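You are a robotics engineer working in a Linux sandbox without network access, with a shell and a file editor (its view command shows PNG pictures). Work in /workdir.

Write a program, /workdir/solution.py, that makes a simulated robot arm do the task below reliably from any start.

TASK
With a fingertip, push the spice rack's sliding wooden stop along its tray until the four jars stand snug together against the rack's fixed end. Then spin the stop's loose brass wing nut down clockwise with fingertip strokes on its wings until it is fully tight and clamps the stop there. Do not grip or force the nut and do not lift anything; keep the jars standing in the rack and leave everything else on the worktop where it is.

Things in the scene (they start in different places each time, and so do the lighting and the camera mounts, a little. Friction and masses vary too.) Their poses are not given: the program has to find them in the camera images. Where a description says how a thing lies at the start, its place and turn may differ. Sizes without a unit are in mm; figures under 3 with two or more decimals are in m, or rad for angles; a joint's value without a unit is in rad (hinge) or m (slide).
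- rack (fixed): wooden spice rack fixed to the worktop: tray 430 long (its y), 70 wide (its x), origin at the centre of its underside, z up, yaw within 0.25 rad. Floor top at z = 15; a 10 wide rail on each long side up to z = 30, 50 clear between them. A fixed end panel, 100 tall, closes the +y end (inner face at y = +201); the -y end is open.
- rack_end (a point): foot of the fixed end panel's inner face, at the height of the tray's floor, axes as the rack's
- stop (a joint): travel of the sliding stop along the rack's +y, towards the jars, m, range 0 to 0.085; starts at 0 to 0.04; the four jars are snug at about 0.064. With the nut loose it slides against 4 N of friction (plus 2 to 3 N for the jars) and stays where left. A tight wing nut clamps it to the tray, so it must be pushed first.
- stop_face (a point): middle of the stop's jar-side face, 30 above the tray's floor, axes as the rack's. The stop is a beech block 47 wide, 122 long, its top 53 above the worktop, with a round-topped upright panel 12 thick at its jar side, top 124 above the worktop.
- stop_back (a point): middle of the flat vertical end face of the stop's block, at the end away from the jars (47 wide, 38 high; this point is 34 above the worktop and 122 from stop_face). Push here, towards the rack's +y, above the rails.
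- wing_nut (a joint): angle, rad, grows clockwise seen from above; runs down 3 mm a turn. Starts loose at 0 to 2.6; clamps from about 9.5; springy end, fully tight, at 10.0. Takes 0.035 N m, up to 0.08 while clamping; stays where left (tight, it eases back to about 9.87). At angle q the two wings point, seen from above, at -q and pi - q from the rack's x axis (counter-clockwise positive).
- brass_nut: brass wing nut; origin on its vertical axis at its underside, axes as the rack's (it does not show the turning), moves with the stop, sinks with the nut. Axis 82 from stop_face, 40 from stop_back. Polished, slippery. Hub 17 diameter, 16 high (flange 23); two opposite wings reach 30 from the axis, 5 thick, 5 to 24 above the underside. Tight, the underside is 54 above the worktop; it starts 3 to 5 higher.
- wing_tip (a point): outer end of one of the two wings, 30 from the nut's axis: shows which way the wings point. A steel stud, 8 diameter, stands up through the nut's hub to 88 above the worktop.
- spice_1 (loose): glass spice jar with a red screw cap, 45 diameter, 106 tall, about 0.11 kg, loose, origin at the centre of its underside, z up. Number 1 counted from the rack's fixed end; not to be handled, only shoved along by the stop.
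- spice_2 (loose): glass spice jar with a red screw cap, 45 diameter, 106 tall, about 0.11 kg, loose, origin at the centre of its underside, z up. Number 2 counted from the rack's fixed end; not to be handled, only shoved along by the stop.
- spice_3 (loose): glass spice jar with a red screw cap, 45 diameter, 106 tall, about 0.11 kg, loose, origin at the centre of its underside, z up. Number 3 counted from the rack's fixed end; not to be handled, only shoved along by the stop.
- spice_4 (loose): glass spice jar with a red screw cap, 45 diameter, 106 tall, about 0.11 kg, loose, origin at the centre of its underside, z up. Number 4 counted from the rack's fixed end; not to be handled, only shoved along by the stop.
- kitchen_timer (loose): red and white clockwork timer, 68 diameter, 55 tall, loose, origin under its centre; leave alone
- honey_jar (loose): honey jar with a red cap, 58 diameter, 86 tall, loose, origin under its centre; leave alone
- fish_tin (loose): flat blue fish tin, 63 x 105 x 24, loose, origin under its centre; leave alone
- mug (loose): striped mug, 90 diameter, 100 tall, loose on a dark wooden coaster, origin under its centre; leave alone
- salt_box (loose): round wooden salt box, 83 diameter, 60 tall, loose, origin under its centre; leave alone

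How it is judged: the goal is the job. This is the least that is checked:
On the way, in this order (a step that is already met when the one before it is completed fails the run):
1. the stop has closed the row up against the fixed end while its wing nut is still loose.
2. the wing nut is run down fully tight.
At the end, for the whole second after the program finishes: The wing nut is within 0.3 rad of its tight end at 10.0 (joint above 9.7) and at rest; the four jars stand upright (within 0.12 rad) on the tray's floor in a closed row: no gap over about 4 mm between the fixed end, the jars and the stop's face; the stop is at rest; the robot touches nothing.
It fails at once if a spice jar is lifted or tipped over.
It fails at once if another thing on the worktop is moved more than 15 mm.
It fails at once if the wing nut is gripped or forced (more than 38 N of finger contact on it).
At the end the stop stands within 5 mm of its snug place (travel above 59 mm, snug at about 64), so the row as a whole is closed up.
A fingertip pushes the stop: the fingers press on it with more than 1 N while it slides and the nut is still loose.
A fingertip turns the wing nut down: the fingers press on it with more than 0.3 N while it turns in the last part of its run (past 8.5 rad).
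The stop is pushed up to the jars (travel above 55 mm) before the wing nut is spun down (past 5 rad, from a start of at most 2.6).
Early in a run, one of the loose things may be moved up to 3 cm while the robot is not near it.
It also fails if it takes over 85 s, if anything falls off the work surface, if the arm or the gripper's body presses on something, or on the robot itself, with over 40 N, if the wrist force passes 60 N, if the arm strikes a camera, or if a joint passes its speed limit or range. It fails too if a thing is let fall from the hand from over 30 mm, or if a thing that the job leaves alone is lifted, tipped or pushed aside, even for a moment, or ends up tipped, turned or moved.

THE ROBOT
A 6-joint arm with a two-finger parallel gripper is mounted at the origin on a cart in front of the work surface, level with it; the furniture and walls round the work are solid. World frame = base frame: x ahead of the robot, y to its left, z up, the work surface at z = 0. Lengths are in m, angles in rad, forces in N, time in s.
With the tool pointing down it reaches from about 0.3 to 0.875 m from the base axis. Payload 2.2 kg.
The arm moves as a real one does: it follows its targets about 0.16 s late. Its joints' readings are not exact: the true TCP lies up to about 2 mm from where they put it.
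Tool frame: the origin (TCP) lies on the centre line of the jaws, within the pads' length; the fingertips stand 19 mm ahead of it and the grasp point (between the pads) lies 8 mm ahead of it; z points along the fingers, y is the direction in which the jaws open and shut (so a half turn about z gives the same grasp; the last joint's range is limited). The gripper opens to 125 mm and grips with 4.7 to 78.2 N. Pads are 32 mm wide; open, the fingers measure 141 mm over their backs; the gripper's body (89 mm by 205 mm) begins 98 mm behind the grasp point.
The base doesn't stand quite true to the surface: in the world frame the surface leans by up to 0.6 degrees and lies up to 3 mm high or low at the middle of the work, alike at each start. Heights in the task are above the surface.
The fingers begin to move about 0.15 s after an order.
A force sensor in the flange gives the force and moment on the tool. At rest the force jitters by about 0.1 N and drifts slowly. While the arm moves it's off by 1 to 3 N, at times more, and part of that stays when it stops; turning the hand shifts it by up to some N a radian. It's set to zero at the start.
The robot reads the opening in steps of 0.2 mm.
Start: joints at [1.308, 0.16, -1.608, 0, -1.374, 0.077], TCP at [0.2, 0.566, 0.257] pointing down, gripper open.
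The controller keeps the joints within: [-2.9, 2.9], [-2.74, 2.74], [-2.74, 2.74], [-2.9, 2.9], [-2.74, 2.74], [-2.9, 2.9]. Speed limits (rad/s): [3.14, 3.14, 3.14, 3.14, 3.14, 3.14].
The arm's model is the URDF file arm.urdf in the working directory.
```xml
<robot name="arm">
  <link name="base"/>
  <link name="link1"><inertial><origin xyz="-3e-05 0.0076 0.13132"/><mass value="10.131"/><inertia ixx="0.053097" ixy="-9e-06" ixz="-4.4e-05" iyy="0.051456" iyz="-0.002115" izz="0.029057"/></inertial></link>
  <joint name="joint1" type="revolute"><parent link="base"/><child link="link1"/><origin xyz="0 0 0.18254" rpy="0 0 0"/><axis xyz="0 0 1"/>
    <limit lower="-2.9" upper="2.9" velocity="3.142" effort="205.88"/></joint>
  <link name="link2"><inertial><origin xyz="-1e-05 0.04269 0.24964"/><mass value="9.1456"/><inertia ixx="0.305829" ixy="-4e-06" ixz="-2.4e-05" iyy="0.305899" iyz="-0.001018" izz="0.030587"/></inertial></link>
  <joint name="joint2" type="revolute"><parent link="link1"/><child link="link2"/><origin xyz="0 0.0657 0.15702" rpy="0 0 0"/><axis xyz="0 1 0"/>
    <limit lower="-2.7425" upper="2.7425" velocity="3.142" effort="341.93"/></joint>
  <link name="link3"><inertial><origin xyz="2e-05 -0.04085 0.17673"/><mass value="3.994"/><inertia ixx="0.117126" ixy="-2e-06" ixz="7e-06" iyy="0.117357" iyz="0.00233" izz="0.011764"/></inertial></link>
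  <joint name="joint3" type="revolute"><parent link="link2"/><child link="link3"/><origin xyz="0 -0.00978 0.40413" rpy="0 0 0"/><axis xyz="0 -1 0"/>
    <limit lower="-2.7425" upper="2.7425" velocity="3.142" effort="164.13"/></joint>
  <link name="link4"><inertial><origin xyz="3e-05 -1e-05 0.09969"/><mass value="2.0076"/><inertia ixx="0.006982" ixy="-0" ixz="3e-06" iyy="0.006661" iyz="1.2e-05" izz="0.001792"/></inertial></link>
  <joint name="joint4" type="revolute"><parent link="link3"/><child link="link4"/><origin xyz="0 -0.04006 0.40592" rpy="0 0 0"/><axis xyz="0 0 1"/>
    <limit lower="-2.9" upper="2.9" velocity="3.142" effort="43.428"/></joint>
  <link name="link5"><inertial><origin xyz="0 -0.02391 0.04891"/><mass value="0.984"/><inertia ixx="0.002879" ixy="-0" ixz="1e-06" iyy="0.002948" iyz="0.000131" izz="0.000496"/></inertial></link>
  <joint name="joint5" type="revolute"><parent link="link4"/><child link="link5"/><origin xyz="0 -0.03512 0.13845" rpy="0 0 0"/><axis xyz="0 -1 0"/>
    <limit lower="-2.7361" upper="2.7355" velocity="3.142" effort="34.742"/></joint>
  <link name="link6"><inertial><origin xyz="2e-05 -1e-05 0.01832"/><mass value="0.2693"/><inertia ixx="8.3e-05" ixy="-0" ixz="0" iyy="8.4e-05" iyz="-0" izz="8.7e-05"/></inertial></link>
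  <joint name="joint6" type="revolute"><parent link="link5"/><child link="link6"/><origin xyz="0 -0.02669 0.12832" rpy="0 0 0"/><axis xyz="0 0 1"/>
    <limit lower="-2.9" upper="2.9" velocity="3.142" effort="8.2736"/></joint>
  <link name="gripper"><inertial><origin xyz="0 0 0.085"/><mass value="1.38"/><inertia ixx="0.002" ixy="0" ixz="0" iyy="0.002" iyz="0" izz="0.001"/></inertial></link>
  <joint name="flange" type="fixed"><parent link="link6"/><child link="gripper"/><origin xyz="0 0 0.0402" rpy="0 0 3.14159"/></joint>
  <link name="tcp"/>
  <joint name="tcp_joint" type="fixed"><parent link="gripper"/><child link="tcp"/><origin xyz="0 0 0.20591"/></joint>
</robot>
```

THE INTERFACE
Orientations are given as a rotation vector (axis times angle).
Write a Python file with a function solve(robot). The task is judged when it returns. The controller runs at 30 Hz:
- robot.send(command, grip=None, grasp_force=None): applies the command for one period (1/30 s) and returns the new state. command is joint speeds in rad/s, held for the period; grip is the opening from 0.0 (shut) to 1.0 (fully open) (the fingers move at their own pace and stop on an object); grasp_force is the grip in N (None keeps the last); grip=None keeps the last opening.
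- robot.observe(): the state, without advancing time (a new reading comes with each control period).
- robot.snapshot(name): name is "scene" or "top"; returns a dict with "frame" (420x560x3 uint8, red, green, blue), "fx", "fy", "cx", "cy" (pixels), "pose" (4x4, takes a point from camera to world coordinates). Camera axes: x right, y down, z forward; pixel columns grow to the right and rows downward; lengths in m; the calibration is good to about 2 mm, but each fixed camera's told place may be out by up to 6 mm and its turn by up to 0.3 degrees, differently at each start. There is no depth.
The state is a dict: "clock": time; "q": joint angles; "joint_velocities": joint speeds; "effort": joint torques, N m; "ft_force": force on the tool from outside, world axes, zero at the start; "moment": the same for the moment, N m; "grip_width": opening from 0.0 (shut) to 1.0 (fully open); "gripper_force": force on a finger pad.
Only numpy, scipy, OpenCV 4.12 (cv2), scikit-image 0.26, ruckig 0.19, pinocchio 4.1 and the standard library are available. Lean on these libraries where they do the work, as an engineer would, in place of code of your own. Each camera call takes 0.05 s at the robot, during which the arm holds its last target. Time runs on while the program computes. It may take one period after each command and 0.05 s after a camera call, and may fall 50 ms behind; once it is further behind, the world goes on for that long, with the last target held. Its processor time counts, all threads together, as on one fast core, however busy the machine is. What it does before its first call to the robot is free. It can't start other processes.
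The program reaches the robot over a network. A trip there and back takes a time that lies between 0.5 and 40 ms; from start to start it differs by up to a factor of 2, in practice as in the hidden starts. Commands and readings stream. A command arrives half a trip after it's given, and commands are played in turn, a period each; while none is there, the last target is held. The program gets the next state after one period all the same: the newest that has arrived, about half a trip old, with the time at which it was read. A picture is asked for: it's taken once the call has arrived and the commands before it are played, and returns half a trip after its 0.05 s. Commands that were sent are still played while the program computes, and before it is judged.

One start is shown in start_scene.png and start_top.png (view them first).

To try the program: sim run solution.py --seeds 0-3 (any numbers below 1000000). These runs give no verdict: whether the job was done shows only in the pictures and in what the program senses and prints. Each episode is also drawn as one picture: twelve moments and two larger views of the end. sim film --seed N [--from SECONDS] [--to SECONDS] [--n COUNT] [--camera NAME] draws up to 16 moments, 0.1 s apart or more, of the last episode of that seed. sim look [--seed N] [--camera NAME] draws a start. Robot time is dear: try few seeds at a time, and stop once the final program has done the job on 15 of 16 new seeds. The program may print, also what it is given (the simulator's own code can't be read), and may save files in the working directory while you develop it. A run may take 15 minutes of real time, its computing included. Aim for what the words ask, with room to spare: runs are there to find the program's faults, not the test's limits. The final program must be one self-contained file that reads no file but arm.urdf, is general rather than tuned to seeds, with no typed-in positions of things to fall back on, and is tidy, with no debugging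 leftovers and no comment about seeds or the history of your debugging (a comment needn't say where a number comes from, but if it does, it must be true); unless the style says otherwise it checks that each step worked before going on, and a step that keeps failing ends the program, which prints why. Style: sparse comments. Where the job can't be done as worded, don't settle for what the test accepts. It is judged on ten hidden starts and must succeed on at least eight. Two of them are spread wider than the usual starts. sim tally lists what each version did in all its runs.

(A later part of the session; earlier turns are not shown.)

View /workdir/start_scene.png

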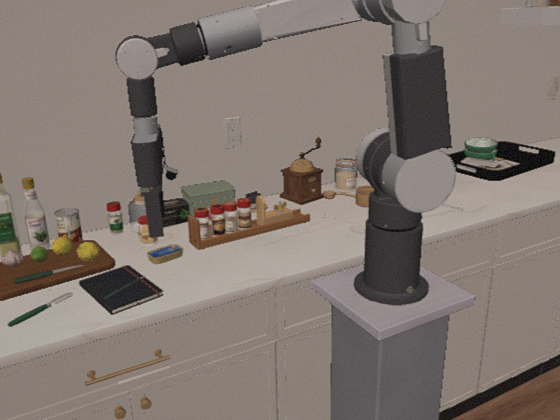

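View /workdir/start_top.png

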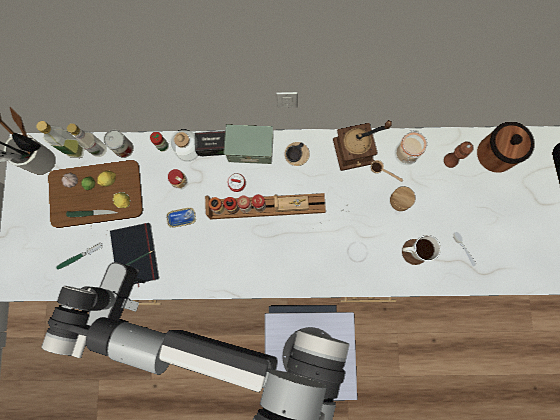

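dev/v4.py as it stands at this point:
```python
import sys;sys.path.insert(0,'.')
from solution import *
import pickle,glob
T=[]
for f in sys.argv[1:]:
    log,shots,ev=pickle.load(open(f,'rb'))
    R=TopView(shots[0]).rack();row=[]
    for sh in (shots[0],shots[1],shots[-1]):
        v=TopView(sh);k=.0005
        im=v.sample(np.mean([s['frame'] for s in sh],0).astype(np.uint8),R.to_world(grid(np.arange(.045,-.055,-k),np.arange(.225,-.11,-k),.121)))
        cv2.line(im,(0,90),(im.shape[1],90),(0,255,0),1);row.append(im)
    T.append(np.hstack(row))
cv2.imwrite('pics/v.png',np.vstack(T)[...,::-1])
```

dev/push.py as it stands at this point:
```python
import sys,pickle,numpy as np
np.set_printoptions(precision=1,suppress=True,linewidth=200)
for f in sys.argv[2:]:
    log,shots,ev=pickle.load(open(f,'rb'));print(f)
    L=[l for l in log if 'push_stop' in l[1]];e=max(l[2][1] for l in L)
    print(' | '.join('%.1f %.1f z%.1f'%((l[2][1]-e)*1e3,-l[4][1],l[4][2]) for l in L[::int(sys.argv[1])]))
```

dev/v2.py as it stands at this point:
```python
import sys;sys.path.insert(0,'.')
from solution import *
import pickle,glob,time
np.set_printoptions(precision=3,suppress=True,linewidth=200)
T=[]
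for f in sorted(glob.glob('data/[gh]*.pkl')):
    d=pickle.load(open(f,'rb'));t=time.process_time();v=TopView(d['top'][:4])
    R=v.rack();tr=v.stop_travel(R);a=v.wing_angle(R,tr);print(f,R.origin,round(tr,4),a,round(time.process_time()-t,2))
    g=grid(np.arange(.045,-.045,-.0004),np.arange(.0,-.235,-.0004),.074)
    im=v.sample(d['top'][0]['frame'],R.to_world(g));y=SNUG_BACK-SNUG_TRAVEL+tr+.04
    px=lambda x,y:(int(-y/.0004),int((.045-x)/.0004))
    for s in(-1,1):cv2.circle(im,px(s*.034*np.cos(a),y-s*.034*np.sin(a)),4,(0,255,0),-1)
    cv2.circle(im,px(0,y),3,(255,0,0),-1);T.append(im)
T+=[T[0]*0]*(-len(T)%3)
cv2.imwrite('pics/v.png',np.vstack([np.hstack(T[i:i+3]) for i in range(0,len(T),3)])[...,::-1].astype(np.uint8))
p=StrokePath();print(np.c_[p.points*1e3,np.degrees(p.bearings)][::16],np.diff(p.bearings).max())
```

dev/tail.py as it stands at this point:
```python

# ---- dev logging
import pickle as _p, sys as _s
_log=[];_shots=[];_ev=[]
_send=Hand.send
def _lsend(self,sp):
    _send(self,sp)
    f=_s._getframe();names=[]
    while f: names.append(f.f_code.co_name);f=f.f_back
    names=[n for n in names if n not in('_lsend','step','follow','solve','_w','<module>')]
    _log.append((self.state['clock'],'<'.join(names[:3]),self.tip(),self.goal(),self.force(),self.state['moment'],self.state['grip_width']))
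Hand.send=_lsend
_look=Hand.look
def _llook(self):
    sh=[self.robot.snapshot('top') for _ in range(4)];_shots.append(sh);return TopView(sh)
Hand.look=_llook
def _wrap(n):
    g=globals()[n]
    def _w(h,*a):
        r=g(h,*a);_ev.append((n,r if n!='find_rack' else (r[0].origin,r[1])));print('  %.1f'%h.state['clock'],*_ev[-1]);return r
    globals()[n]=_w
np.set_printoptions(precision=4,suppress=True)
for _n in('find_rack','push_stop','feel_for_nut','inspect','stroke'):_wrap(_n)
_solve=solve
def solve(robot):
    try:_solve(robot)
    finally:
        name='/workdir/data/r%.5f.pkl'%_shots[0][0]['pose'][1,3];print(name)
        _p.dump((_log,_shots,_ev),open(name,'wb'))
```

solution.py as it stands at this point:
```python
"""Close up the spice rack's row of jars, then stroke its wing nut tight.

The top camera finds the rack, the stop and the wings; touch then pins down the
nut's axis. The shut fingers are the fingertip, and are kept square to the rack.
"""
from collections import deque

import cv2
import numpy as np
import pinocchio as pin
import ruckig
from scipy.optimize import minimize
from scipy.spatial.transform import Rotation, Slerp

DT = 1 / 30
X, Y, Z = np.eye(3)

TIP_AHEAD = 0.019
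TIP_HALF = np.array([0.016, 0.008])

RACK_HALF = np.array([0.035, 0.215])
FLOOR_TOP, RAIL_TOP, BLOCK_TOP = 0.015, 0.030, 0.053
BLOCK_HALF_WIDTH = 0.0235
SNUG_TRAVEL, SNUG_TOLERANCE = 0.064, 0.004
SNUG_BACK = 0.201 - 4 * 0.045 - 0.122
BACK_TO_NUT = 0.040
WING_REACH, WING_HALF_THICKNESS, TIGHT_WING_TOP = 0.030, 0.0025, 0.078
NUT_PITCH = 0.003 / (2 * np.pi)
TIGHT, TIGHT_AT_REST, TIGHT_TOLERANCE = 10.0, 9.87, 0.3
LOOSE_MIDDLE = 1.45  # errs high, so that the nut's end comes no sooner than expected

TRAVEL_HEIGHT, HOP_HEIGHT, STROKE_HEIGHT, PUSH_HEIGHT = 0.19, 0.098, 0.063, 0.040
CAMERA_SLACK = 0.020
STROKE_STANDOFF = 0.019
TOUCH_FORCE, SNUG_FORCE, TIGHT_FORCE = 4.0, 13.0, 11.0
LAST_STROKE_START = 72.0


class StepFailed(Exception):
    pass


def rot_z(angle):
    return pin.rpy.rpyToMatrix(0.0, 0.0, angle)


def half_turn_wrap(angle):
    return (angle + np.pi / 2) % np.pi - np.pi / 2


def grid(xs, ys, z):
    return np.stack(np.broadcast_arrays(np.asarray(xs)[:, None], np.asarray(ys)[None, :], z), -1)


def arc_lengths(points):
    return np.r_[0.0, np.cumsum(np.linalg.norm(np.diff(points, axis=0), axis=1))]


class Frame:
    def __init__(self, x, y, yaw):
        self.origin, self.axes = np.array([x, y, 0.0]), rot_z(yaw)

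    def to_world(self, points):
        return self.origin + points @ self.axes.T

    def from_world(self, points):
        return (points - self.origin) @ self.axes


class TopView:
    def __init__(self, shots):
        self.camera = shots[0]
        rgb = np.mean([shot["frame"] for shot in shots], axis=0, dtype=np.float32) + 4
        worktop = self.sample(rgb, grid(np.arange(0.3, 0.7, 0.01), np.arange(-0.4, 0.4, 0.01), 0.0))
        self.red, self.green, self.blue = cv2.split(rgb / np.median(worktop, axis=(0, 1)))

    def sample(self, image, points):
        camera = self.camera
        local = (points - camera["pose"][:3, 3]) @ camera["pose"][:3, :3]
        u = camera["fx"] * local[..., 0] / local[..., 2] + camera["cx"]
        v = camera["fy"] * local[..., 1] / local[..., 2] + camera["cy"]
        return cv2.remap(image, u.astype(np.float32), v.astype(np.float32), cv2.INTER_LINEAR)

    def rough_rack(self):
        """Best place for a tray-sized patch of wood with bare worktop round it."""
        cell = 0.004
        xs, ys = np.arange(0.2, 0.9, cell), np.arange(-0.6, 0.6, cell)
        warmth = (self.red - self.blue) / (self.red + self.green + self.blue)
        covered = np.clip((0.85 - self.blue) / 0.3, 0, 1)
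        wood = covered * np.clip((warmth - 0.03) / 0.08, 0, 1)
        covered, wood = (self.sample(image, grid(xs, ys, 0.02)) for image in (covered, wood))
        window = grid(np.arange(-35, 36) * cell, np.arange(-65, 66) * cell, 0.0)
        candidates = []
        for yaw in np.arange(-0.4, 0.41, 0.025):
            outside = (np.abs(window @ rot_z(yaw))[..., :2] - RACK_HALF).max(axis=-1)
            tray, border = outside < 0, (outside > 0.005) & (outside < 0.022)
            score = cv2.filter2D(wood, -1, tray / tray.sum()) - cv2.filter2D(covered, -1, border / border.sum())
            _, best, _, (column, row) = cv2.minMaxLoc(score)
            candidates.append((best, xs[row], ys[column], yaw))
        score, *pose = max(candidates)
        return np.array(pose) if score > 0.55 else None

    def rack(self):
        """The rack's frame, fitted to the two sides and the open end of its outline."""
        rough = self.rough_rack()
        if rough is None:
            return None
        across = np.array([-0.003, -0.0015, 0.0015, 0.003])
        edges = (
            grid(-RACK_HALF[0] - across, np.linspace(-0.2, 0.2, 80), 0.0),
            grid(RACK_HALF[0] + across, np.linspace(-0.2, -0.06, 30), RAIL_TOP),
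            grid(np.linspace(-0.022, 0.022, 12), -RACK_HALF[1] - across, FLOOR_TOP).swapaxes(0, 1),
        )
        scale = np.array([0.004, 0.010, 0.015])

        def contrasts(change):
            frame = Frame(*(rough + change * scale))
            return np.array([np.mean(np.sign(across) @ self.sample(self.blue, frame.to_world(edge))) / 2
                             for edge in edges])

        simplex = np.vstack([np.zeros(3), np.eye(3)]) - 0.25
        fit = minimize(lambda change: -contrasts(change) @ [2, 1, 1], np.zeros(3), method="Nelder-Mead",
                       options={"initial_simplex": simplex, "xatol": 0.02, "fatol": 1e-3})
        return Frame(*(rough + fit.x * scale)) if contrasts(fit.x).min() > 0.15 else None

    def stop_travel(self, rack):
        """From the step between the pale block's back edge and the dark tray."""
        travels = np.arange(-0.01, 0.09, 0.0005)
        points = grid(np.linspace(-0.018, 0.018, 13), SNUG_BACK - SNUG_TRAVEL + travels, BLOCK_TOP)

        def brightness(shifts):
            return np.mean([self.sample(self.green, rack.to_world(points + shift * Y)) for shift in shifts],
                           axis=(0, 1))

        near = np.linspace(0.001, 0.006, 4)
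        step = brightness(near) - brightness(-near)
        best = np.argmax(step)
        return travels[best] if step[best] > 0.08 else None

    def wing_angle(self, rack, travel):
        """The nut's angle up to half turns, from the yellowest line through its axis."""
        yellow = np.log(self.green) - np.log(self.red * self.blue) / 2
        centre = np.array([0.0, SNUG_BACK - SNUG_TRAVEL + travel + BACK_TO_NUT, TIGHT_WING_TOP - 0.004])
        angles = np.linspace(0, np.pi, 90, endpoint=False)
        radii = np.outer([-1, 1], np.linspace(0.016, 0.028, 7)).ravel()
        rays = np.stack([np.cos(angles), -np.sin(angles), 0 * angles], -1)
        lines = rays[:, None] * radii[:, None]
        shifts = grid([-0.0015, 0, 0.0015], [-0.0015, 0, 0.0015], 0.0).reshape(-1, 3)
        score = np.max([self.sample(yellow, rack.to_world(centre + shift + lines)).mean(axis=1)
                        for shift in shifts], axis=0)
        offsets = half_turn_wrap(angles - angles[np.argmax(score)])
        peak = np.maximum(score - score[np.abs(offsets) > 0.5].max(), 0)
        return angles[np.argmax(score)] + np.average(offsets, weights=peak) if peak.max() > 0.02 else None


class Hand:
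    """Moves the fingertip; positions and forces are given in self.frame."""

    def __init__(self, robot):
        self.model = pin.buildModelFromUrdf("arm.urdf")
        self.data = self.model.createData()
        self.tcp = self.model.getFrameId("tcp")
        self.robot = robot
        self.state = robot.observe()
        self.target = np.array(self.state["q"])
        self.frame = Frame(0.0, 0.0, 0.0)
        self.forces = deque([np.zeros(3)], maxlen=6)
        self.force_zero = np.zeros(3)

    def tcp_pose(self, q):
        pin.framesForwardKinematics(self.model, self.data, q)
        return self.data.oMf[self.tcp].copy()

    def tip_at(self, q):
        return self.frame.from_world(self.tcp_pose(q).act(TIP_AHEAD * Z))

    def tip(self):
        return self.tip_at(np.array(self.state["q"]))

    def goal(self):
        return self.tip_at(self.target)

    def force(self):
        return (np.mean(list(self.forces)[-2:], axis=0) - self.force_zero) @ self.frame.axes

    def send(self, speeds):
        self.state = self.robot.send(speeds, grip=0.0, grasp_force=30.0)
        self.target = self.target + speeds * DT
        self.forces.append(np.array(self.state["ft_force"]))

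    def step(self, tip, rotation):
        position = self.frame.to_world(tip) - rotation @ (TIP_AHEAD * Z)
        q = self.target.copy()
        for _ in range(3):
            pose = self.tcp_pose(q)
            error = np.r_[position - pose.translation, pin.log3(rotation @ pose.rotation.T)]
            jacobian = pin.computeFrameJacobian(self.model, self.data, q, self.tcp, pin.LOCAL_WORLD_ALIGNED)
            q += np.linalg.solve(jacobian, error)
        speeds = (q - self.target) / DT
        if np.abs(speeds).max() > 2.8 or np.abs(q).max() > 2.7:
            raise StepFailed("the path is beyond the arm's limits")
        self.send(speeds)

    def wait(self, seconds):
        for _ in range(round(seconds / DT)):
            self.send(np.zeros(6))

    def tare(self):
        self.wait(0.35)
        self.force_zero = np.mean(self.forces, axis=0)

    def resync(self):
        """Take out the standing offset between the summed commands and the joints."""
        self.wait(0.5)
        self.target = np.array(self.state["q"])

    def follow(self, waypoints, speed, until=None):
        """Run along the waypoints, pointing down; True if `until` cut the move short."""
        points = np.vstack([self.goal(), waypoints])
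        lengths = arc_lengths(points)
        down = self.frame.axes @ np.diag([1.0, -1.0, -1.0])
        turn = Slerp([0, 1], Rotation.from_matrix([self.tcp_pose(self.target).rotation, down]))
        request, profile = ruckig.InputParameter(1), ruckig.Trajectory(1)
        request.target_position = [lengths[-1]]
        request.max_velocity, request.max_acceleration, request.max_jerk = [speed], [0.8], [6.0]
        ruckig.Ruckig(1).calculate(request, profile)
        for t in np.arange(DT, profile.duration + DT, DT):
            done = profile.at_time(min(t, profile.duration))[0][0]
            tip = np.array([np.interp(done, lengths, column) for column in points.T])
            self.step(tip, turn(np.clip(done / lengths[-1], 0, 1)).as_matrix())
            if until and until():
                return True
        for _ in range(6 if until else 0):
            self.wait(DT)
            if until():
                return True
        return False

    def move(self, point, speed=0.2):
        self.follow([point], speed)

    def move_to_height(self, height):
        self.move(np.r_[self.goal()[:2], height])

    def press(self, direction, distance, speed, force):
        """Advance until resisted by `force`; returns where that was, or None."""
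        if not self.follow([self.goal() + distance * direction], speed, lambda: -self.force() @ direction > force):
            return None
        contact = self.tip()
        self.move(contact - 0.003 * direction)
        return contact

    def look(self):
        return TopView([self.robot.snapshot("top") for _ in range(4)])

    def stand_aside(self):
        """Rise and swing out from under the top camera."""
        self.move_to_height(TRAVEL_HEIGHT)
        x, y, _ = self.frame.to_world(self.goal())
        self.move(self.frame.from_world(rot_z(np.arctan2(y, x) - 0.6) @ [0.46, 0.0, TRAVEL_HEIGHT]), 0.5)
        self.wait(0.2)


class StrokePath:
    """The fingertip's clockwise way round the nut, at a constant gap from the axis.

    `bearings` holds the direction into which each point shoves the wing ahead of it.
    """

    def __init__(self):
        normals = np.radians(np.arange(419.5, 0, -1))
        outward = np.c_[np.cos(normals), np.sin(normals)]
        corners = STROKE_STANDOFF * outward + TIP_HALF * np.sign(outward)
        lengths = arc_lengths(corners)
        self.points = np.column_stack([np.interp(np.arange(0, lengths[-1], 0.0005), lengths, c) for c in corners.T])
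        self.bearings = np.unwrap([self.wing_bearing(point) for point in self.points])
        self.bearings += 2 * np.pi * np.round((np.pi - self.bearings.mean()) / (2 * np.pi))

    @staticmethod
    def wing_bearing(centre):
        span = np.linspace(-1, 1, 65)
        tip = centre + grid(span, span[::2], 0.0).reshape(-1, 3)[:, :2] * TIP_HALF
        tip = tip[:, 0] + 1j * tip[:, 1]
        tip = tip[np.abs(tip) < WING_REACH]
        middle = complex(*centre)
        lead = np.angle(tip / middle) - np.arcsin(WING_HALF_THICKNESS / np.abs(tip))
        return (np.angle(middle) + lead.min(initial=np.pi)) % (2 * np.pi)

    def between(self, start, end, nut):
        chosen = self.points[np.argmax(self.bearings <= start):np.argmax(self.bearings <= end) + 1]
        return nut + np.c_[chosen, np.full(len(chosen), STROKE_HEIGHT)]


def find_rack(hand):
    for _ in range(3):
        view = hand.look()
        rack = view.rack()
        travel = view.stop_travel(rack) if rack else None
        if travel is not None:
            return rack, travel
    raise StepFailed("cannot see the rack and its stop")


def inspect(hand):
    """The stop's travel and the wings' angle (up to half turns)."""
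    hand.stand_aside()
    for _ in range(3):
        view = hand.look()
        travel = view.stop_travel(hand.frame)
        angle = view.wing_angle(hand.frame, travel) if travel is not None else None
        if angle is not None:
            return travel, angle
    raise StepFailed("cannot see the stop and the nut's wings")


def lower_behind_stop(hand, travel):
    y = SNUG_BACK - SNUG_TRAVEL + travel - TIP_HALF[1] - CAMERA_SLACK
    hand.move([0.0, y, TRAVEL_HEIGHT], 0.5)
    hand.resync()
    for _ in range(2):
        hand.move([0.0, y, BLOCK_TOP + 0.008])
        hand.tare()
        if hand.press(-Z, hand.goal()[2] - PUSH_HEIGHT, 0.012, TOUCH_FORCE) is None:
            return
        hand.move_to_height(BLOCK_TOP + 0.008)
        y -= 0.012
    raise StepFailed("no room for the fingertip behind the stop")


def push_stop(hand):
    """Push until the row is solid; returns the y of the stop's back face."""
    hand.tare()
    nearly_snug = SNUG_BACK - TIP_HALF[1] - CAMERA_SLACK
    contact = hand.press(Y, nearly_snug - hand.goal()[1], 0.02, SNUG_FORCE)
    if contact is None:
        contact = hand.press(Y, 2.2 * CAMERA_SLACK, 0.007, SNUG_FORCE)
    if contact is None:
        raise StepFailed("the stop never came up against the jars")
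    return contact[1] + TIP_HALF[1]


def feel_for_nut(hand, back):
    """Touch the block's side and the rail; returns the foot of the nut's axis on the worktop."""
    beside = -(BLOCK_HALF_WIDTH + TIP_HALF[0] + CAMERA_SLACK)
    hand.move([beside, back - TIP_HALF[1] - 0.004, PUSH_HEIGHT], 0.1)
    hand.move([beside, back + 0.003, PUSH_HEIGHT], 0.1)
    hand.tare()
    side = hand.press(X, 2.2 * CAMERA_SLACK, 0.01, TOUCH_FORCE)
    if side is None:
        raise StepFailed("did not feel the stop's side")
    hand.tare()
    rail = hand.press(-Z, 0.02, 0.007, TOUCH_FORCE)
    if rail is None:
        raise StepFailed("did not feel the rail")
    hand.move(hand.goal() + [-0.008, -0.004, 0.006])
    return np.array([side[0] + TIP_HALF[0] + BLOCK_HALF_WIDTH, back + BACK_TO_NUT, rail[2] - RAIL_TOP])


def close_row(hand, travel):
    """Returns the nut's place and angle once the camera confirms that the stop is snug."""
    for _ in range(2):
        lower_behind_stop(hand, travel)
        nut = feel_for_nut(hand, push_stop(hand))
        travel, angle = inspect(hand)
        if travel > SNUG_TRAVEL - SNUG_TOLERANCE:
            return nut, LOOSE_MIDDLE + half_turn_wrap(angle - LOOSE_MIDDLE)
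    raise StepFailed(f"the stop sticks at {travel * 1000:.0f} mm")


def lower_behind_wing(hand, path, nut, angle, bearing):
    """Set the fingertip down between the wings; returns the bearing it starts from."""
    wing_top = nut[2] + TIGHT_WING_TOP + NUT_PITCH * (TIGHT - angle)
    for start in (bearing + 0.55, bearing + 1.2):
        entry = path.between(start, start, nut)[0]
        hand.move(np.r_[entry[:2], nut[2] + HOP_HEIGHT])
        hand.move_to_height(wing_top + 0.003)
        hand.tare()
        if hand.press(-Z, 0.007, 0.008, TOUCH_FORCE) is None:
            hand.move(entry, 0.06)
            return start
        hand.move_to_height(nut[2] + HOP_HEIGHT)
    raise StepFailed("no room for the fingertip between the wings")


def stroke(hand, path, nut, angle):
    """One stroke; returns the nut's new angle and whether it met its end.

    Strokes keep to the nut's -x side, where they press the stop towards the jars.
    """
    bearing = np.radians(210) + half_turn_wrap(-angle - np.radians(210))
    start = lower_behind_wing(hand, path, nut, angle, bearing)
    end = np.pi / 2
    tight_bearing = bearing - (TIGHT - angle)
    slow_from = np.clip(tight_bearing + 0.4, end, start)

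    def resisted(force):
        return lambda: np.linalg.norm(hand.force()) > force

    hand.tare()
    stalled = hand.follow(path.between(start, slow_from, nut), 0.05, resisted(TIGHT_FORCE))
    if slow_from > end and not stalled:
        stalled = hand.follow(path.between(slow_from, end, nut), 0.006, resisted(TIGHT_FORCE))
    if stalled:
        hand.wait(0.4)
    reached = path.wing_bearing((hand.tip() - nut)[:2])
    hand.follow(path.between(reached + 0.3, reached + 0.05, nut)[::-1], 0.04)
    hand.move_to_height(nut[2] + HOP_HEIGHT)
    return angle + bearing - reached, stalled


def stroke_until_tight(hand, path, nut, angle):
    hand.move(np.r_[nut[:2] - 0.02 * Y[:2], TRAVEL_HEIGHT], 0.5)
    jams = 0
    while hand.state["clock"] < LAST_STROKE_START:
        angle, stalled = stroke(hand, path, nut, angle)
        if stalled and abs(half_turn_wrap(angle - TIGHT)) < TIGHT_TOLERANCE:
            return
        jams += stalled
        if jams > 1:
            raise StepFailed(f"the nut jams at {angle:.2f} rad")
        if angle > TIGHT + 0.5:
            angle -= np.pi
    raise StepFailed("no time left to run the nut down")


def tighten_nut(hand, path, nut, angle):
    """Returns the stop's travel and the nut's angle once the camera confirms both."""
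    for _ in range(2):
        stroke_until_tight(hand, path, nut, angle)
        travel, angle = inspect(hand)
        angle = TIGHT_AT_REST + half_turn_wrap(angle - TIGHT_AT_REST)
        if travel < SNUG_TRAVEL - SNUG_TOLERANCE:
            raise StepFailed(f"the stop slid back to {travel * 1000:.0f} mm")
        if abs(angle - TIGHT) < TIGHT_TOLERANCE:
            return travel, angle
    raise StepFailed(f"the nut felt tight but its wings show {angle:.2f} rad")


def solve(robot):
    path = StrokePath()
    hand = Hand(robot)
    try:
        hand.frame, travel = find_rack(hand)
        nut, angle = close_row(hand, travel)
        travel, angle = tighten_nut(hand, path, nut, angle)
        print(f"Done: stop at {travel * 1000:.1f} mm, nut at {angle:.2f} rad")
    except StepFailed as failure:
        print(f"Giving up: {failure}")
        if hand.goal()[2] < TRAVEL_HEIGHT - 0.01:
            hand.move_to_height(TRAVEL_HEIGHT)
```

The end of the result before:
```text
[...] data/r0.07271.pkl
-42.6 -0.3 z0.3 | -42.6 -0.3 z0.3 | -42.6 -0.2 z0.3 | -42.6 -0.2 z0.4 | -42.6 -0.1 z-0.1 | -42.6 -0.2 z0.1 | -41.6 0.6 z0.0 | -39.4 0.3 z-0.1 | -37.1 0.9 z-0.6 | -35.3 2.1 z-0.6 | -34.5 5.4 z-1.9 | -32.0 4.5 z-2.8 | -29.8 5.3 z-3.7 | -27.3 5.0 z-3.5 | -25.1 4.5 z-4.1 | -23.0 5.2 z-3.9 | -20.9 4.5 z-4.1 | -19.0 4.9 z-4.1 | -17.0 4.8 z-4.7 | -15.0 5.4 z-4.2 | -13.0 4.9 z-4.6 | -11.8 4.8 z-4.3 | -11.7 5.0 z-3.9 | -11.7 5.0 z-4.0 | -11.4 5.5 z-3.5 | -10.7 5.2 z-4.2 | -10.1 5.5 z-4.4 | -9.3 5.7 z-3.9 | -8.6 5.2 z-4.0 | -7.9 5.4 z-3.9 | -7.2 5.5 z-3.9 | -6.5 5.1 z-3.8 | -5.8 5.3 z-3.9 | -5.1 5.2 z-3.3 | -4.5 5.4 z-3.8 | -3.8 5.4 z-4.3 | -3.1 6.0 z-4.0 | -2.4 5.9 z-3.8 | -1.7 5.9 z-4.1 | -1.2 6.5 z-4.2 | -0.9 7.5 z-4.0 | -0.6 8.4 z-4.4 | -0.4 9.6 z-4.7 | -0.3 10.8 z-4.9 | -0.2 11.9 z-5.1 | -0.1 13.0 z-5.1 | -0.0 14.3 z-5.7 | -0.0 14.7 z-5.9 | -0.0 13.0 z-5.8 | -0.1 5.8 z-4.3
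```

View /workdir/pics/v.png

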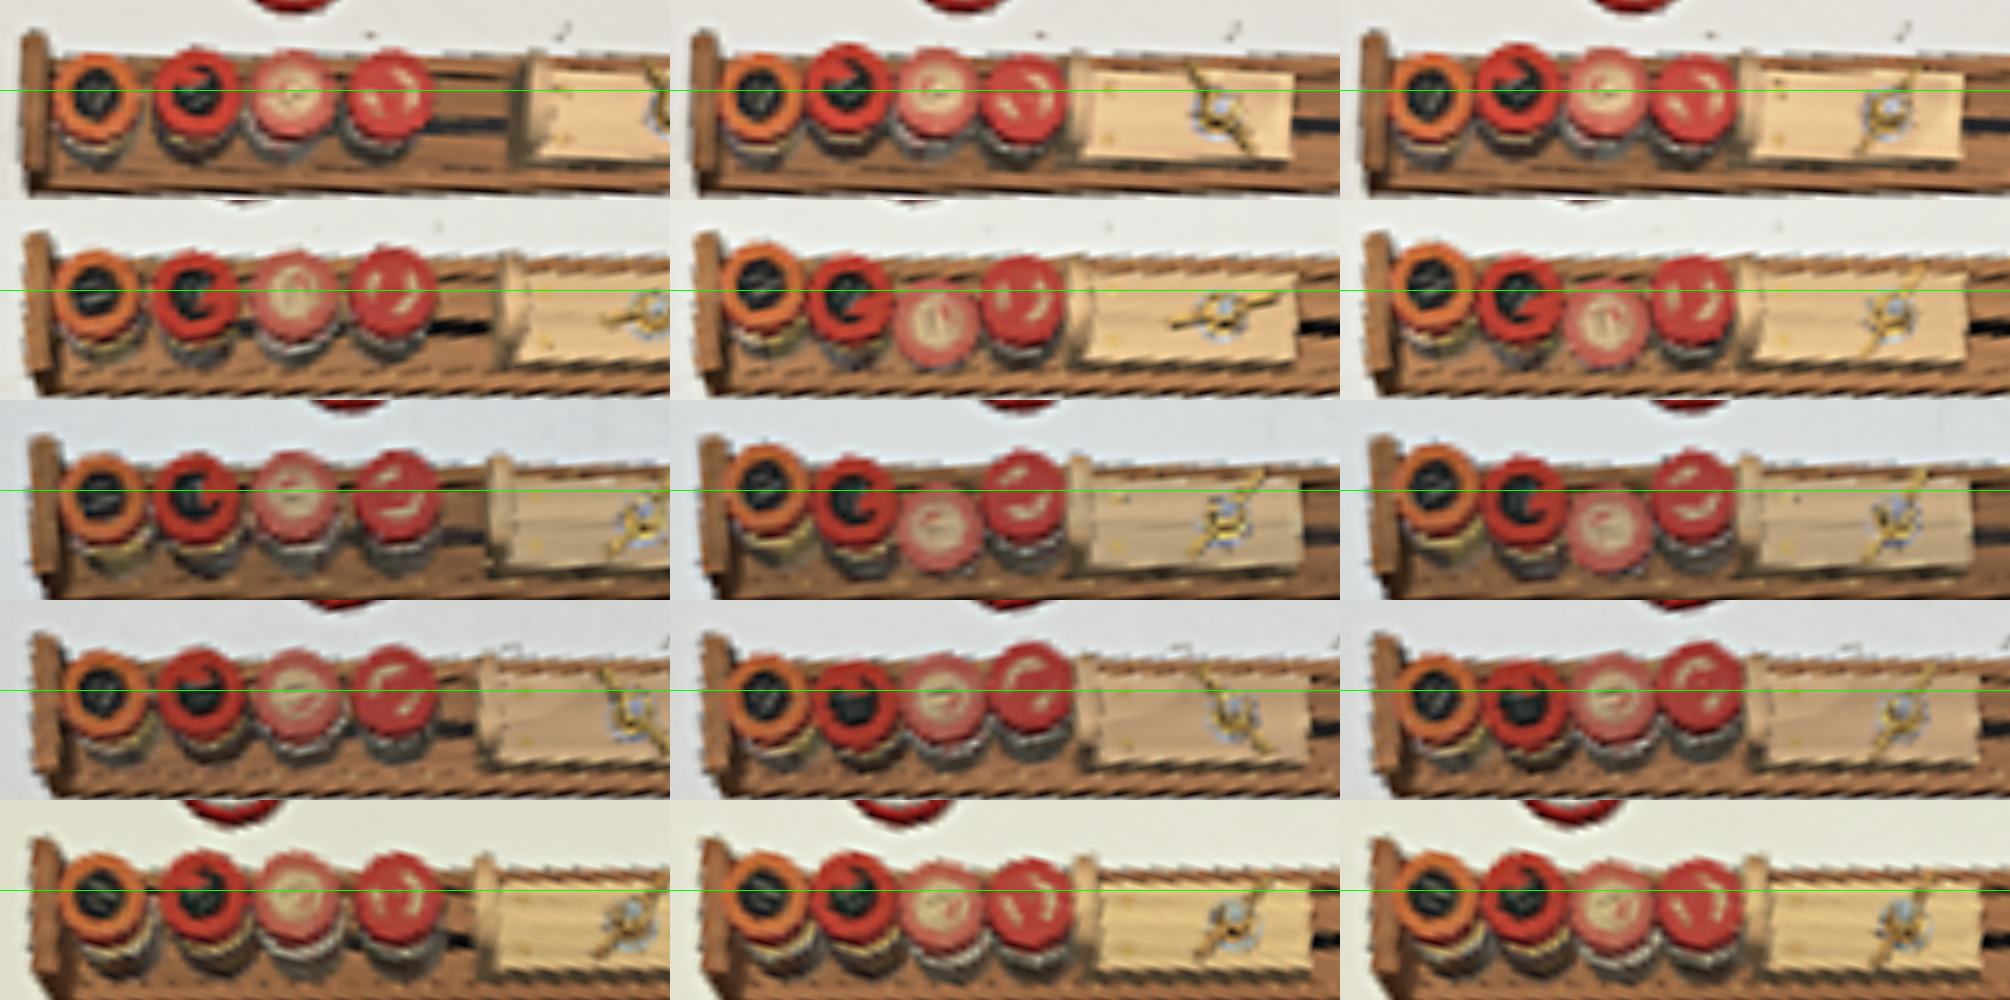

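```bash
cd /workdir; python - <<'E'
s=open('solution.py').read()
def rep(a,b):
    global s
    assert s.count(a)==1,a
    s=s.replace(a,b)
rep("""FLOOR_TOP).swapaxes(0, 1),
""","""FLOOR_TOP).swapaxes(0, 1),
            grid(np.linspace(-0.028, 0.028, 15), RACK_HALF[1] + across, PANEL_TOP).swapaxes(0, 1),
""")
rep("fitted to the two sides and the open end of its outline","fitted to the four sides of its outline")
rep("@ [2, 1, 1]","@ [2, 1, 1, 1]")
rep("contrasts(fit.x).min() > 0.15","contrasts(fit.x).mean() > 0.2")
rep("FLOOR_TOP, RAIL_TOP, BLOCK_TOP = 0.015, 0.030, 0.053","FLOOR_TOP, RAIL_TOP, BLOCK_TOP, CAP_HEIGHT, PANEL_TOP = 0.015, 0.030, 0.053, 0.115, 0.100")
rep("SNUG_BACK = 0.201 - 4 * 0.045 - 0.122","SNUG_JARS = 0.201 - 0.045 * (np.arange(4) + 0.5)\nSNUG_BACK = 0.201 - 4 * 0.045 - 0.122")
rep("""    def wing_angle(""",'''    def cap_offsets(self, rack):
        """How far each cap of the closed row lies off the tray's centre line."""
        redness = np.minimum(np.log(self.red / self.green), 0.7)
        turns = np.linspace(0, 2 * np.pi, 24, endpoint=False)
        ring = 0.017 * np.c_[np.cos(turns), np.sin(turns), 0 * turns]
        offsets = []
        for y in SNUG_JARS:
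            centres = grid(np.arange(-0.022, 0.022, 0.001), y + np.arange(-0.003, 0.0061, 0.001), CAP_HEIGHT)
            centres = centres.reshape(-1, 1, 3)
            score = self.sample(redness, rack.to_world(centres + ring)).mean(axis=1)
            offsets.append(centres[np.argmax(score), 0, 0])
        return np.array(offsets)

    def wing_angle(''')
open('solution.py','w').write(s)
E
cat > dev/cal.py <<'E'
import sys;sys.path.insert(0,'.')
from solution import *
import pickle,glob
np.set_printoptions(precision=1,suppress=True,linewidth=200)
for f,togo,over in (('06477',64.5,1.),('06520',49.5,3.8),('07148',41.4,5.1),('07191',35.3,1.8),('07271',34.2,1.4)):
    log,shots,ev=pickle.load(open(f'data/r0.{f}.pkl','rb'))
    V=[TopView(s) for s in shots];R=V[0].rack()
    print(f,R.origin*1e3,'%.1f %.1f'%(V[0].stop_travel(R)*1e3+togo,V[1].stop_travel(R)*1e3-over),V[1].cap_offsets(R)*1e3,V[2].cap_offsets(R)*1e3)
for f in sorted(glob.glob('data/[gh]*.pkl')):
    v=TopView(pickle.load(open(f,'rb'))['top'][:4]);R=v.rack();print('%.1f'%(v.stop_travel(R)*1e3),end=' ')
E
python dev/cal.py
```

```text
06477 [484.2 -85.9   0. ] 68.0 67.5 [-1.  3.  1. -2.] [-1.  3.  1. -2.]
06520 [454.6 -69.6   0. ] 67.5 67.2 [  5.  -3. -15.  -3.] [  5.  -3. -15.  -3.]
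07148 [527.9   9.7   0. ] 67.9 66.9 [  4.  -5. -16.   0.] [  4.  -5. -17.   0.]
07191 [490.   -1.5   0. ] 67.8 67.2 [-3. -7. -2.  4.] [-3. -7. -2.  4.]
07271 [573.7 191.5   0. ] 68.2 67.6 [-3. -1. -5. -4.] [-1. -1. -5. -4.]
34.0 5.0 29.0 13.5 31.0 3.5 18.0 14.5 13.5 44.0 26.5 32.5 40.0 12.5
```

```bash
cd /workdir; python - <<'E'
s=open('solution.py').read()
def rep(a,b):
    global s
    assert s.count(a)==1,a
    s=s.replace(a,b)
rep("CAP_HEIGHT, PANEL_TOP = 0.015, 0.030, 0.053, 0.115, 0.100","PANEL_TOP, CAP_HEIGHT = 0.015, 0.030, 0.053, 0.100, 0.111")
rep("SNUG_BACK = 0.201 - 4 * 0.045 - 0.122","SNUG_BACK = -0.0973  # rack y at which the camera sees the block's back edge when the row has just closed\nLEANING_CAP_OFFSET = 0.012")
rep("TOUCH_FORCE, SNUG_FORCE, TIGHT_FORCE = 4.0, 13.0, 11.0","GRAZE_FORCE, TOUCH_FORCE, BLOCKED_FORCE, TIGHT_FORCE = 2.2, 4.0, 10.0, 11.0")
a=s.index("def push_stop");b=s.index("def feel_for_nut")
s=s[:a]+'''def push_stop(hand, travel):
    """Push until the row just closes; returns the y of the stop's back face.

    A few newtons more would buckle the row, so the last part is a creep that
    ends at the first rise in force.
    """
    hand.tare()
    touch = hand.press(Y, 2.2 * CAMERA_SLACK, 0.012, GRAZE_FORCE)
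    if touch is None:
        raise StepFailed("did not feel the stop's back")
    snug = touch[1] + SNUG_TRAVEL - travel
    if hand.press(Y, max(snug - 0.006 - hand.goal()[1], 0.0), 0.02, BLOCKED_FORCE) is not None:
        raise StepFailed("the stop is blocked")
    loads = []

    def closed():
        loads.append(-hand.force()[1])
        to_go = snug - hand.tip()[1]
        rise = np.mean(loads[-3:]) - np.median(loads[-36:-9]) if len(loads) > 18 else 0.0
        return to_go < -0.001 or rise > np.interp(to_go, [0.0015, 0.004], [1.0, 2.5])

    hand.follow([np.r_[hand.goal()[0], snug + 0.004, PUSH_HEIGHT]], 0.002, closed)
    contact = hand.tip()
    hand.move(contact - 0.004 * Y)
    return contact[1] + TIP_HALF[1]


'''+s[b:]
rep("push_stop(hand))","push_stop(hand, travel))")
rep('''    """The stop's travel and the wings' angle (up to half turns)."""''','''    """Check the jars; returns the stop's travel and the wings' angle (up to half turns)."""''')
rep("""        if angle is not None:
            return travel, angle
""","""        if angle is None:
            continue
        if travel > SNUG_TRAVEL - SNUG_TOLERANCE and np.abs(view.cap_offsets(hand.frame)).max() > LEANING_CAP_OFFSET:
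            raise StepFailed("a jar leans out of the row")
        return travel, angle
""")
rep("SNUG_TRAVEL, SNUG_TOLERANCE = 0.064, 0.004","SNUG_TRAVEL, SNUG_TOLERANCE = 0.064, 0.0038")
open('solution.py','w').write(s)
t=open('dev/tail.py').read()
t=t.replace("_solve=solve","_co=TopView.cap_offsets\ndef _lco(s,r):\n    o=_co(s,r);print('     caps',o*1e3);return o\nTopView.cap_offsets=_lco\n_solve=solve")
open('dev/tail.py','w').write(t)
E
mkdir -p data/old; mv data/r*.pkl data/old; cat solution.py dev/tail.py > dev/logged.py; sim run dev/logged.py --seeds 2,5,6,11; python dev/v4.py data/r*.pkl; python dev/push.py 5 data/r*.pkl
```

View /workdir/pics/v.png

```text
seed 2: ran (55.37 s, 0.15 s of it while the program computed)
  peaks (forces smoothed over 0.04 s; joint_speed as a share of its limit): {'wrist_N': 12.76, 'joint_speed': 0.46}
  printed:
      0.0 find_rack (array([ 0.4546, -0.0696,  0.    ]), np.float64(0.014500000000000022))
      16.2 push_stop -0.10152159715629652
      22.7 feel_for_nut [-0.0058 -0.0615 -0.0009]
         caps [ 3. -1. -6. -2.]
      25.4 inspect (np.float64(0.06500000000000007), np.float64(1.336389782413326))
      34.7 stroke (np.float64(4.699149879295993), False)
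      42.1 stroke (np.float64(7.840303483737069), False)
      51.5 stroke (np.float64(10.069467786767028), True)
         caps [ 3.  0. -6. -1.]
      53.9 inspect (np.float64(0.06550000000000007), np.float64(0.6183781195312232))
    Done: stop at 65.5 mm, nut at 10.04 rad
    /workdir/data/r0.06520.pkl
seed 5: ran (61.21 s, 0.13 s of it while the program computed)
  peaks (forces smoothed over 0.04 s; joint_speed as a share of its limit): {'wrist_N': 12.65, 'joint_speed': 0.39}
  printed:
      0.0 find_rack (array([0.5279, 0.0097, 0.    ]), np.float64(0.023000000000000027))
      15.7 push_stop -0.098379075770408
      22.8 feel_for_nut [-0.     -0.0584 -0.0004]
         caps [-2. -3.  1.  1.]
      25.5 inspect (np.float64(0.06400000000000007), np.float64(0.7162054397602708))
      33.0 stroke (np.float64(1.5724492429525543), False)
      40.4 stroke (np.float64(4.716922949035024), False)
      47.8 stroke (np.float64(7.858572627172949), False)
      57.3 stroke (np.float64(10.061932595490223), True)
         caps [-2. -3.  1.  1.]
      59.7 inspect (np.float64(0.06450000000000007), np.float64(0.5842525233852744))
    Done: stop at 64.5 mm, nut at 10.01 rad
    /workdir/data/r0.07148.pkl
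seed 6: ran (60.88 s, 0.13 s of it while the program computed)
  peaks (forces smoothed over 0.04 s; joint_speed as a share of its limit): {'wrist_N': 12.02, 'joint_speed': 0.42}
  printed:
      0.0 find_rack (array([ 0.4822, -0.0135,  0.    ]), np.float64(0.02500000000000003))
      15.4 push_stop -0.09740110728958648
      22.3 feel_for_nut [-0.0016 -0.0574 -0.0006]
         caps [ 3.  1. -1. -1.]
      25.0 inspect (np.float64(0.06450000000000007), np.float64(0.3310850527619989))
      32.7 stroke (np.float64(1.5610904561555945), False)
      40.2 stroke (np.float64(4.700770913834322), False)
      47.6 stroke (np.float64(7.841507631391821), False)
      57.0 stroke (np.float64(10.071616416275589), True)
         caps [ 3.  1. -1. -2.]
      59.4 inspect (np.float64(0.06450000000000007), np.float64(0.6015477891845739))
    Done: stop at 64.5 mm, nut at 10.03 rad
    /workdir/data/r0.05355.pkl
seed 11: ran (61.21 s, 0.13 s of it while the program computed)
  peaks (forces smoothed over 0.04 s; joint_speed as a share of its limit): {'wrist_N': 12.59, 'joint_speed': 0.47}
  printed:
      0.0 find_rack (array([ 0.4432, -0.061 ,  0.    ]), np.float64(0.04050000000000004))
      14.9 push_stop -0.09600626375863297
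      22.8 feel_for_nut [ 0.0081 -0.056  -0.0008]
         caps [-1.  0.  2.  0.]
      25.5 inspect (np.float64(0.06500000000000007), np.float64(0.5406810152534858))
      33.0 stroke (np.float64(1.5665221184564522), False)
      40.5 stroke (np.float64(4.7009343967575585), False)
      47.9 stroke (np.float64(7.842408695662332), False)
      57.3 stroke (np.float64(10.075024726147644), True)
         caps [-1.  1.  1.  0.]
      59.7 inspect (np.float64(0.06500000000000007), np.float64(0.5818386884459406))
    Done: stop at 65.0 mm, nut at 10.01 rad
    /workdir/data/r0.06963.pkl
seed 2 drawn, picture: /workdir/pics/film_24_2.png
seed 5 drawn, picture: /workdir/pics/film_24_5.png
seed 6 drawn, picture: /workdir/pics/film_24_6.png
seed 11 drawn, picture: /workdir/pics/film_24_11.png
4 run
data/r0.05355.pkl
-59.5 -0.4 z0.1 | -59.5 -0.5 z-0.1 | -59.5 0.0 z-0.1 | -59.5 0.1 z0.1 | -57.8 0.5 z0.3 | -55.6 0.8 z-0.0 | -53.5 -0.1 z0.2 | -51.4 0.2 z0.1 | -49.4 0.7 z0.0 | -47.4 0.5 z-0.1 | -45.4 0.3 z-0.1 | -43.4 0.3 z0.2 | -41.4 0.2 z0.5 | -39.4 0.8 z0.1 | -38.8 4.2 z-1.1 | -37.6 4.2 z-1.5 | -38.8 0.5 z-0.2 | -40.7 0.3 z0.3 | -39.5 0.2 z-0.1 | -37.6 3.2 z-1.6 | -34.2 3.7 z-2.1 | -30.0 4.9 z-1.8 | -26.3 4.8 z-1.7 | -22.8 4.5 z-1.0 | -19.4 4.9 z-0.8 | -16.1 5.2 z-0.8 | -12.8 4.8 z-0.7 | -9.5 5.3 z-1.2 | -6.9 4.9 z-1.5 | -6.5 5.1 z-1.4 | -6.4 5.0 z-1.2 | -6.1 5.1 z-1.5 | -5.7 5.0 z-1.5 | -5.4 5.3 z-1.6 | -5.1 5.3 z-1.4 | -4.7 5.5 z-1.2 | -4.4 5.5 z-1.6 | -4.1 5.1 z-2.0 | -3.7 5.2 z-2.2 | -3.4 5.2 z-2.0 | -3.1 5.3 z-2.1 | -2.7 5.4 z-2.1 | -2.4 5.6 z-2.1 | -2.1 5.9 z-1.9 | -1.8 5.7 z-2.1 | -1.4 5.2 z-2.1 | -1.1 5.1 z-2.1 | -0.8 5.2 z-1.8 | -0.5 5.5 z-1.6 | -0.2 5.6 z-1.6 | -0.1 6.5 z-1.9 | -0.0 7.2 z-2.1 | -0.1 2.2 z0.6
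data/r0.06520.pkl
-65.9 0.1 z-0.5 | -65.9 0.1 z-0.4 | -66.0 0.2 z-0.0 | -66.0 0.2 z0.2 | -64.3 0.1 z-0.2 | -62.0 0.5 z-0.3 | -59.9 0.3 z-0.6 | -57.9 0.7 z-0.1 | -55.9 0.3 z0.1 | -53.9 0.3 z-0.5 | -51.9 0.6 z-0.6 | -50.7 3.6 z-1.2 | -49.6 4.5 z-1.7 | -50.1 0.1 z-0.2 | -52.6 0.6 z-0.6 | -51.9 0.8 z-0.6 | -49.6 1.9 z-0.9 | -46.7 4.5 z-1.9 | -42.7 4.7 z-1.9 | -38.9 4.8 z-1.0 | -35.4 4.7 z-0.4 | -32.0 4.8 z0.1 | -28.6 4.9 z0.5 | -25.3 4.2 z0.7 | -21.9 4.9 z0.7 | -18.6 5.0 z0.6 | -15.3 4.4 z0.9 | -12.0 5.1 z0.7 | -8.8 4.9 z0.3 | -7.9 4.8 z0.1 | -7.8 5.1 z0.3 | -7.5 5.1 z0.4 | -7.2 5.0 z0.1 | -6.9 5.1 z-0.1 | -6.5 5.3 z0.1 | -6.2 5.3 z0.3 | -5.9 5.2 z0.3 | -5.5 5.3 z0.3 | -5.2 5.2 z0.2 | -4.9 5.1 z0.4 | -4.5 5.4 z0.3 | -4.2 5.0 z0.2 | -3.9 5.3 z-0.2 | -3.5 4.7 z-0.2 | -3.2 5.0 z-0.3 | -2.9 4.7 z-0.5 | -2.6 4.8 z-0.1 | -2.2 4.6 z0.0 | -1.9 5.1 z-0.3 | -1.6 5.1 z-0.2 | -1.3 4.8 z-0.1 | -1.0 5.2 z-0.1 | -0.8 5.5 z0.1 | -0.5 5.7 z-0.0 | -0.1 5.7 z-0.1 | -0.0 5.9 z-0.1 | -0.2 0.9 z0.2
data/r0.06963.pkl
-45.5 -0.2 z-0.3 | -45.5 -0.0 z-0.3 | -45.5 -0.1 z-0.1 | -45.5 0.2 z0.0 | -43.9 0.4 z-0.1 | -41.6 0.9 z-0.1 | -39.5 0.7 z-0.1 | -37.4 0.8 z-0.5 | -35.4 1.0 z-0.1 | -33.4 1.0 z-0.1 | -31.4 1.2 z-0.2 | -29.5 0.9 z-0.5 | -27.5 0.8 z-0.2 | -25.5 0.9 z0.1 | -24.7 5.3 z-0.9 | -24.0 4.1 z-0.8 | -26.0 0.5 z-0.2 | -26.7 0.3 z-0.3 | -24.8 0.3 z0.2 | -22.6 5.2 z-3.1 | -18.9 4.6 z-3.4 | -15.0 5.5 z-3.6 | -11.4 5.1 z-4.3 | -8.3 4.7 z-4.0 | -7.8 5.5 z-3.8 | -7.8 5.6 z-3.7 | -7.5 5.6 z-3.1 | -7.0 5.6 z-3.5 | -6.7 5.6 z-3.4 | -6.4 5.6 z-3.4 | -6.0 5.6 z-3.4 | -5.7 5.5 z-3.0 | -5.3 5.3 z-2.9 | -5.0 5.5 z-2.6 | -4.7 5.7 z-2.7 | -4.3 5.5 z-2.9 | -4.0 5.7 z-3.2 | -3.7 5.4 z-3.1 | -3.3 5.2 z-3.2 | -3.0 5.0 z-3.3 | -2.7 5.0 z-3.6 | -2.3 5.2 z-3.5 | -2.0 5.5 z-3.7 | -1.7 5.3 z-3.9 | -1.3 5.3 z-3.8 | -1.0 5.2 z-3.6 | -0.7 5.3 z-3.7 | -0.4 5.7 z-3.5 | -0.0 5.5 z-3.4 | -0.1 2.7 z-1.6
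data/r0.07148.pkl
-60.6 0.2 z-0.3 | -60.6 0.4 z-0.4 | -60.6 -0.0 z-0.1 | -60.6 -0.0 z0.2 | -59.1 0.1 z-0.2 | -56.7 -0.1 z-0.2 | -54.5 0.4 z-0.6 | -52.5 0.3 z-0.8 | -50.5 0.0 z-0.6 | -48.5 0.1 z-0.1 | -46.5 0.1 z-0.1 | -44.5 0.0 z-0.3 | -42.5 0.2 z-0.2 | -41.7 4.0 z-0.9 | -40.7 3.7 z-1.2 | -41.8 -0.3 z0.3 | -43.6 0.0 z0.3 | -42.5 0.6 z-0.4 | -40.7 3.6 z-0.6 | -37.1 4.2 z-2.3 | -32.8 4.4 z-3.5 | -29.1 4.2 z-3.8 | -25.6 4.4 z-3.7 | -22.2 3.6 z-4.0 | -18.9 4.4 z-3.9 | -15.6 4.5 z-3.7 | -12.2 4.5 z-3.7 | -9.0 4.5 z-4.0 | -7.3 4.5 z-4.1 | -7.3 4.5 z-4.0 | -7.1 4.2 z-3.6 | -6.7 4.5 z-3.6 | -6.3 4.6 z-3.6 | -6.0 4.6 z-3.7 | -5.7 4.7 z-3.7 | -5.4 4.9 z-3.9 | -5.0 5.1 z-3.8 | -4.7 4.8 z-3.6 | -4.3 4.9 z-3.9 | -4.0 4.8 z-4.0 | -3.7 5.0 z-4.1 | -3.3 5.1 z-4.3 | -3.0 5.1 z-4.5 | -2.7 5.0 z-4.5 | -2.4 5.1 z-4.1 | -2.0 5.0 z-4.2 | -1.7 5.0 z-4.4 | -1.3 5.0 z-4.5 | -1.0 5.0 z-4.6 | -0.7 5.1 z-3.7 | -0.3 5.0 z-3.9 | -0.2 5.6 z-4.3 | -0.1 6.3 z-4.1 | 0.0 6.5 z-4.1
```

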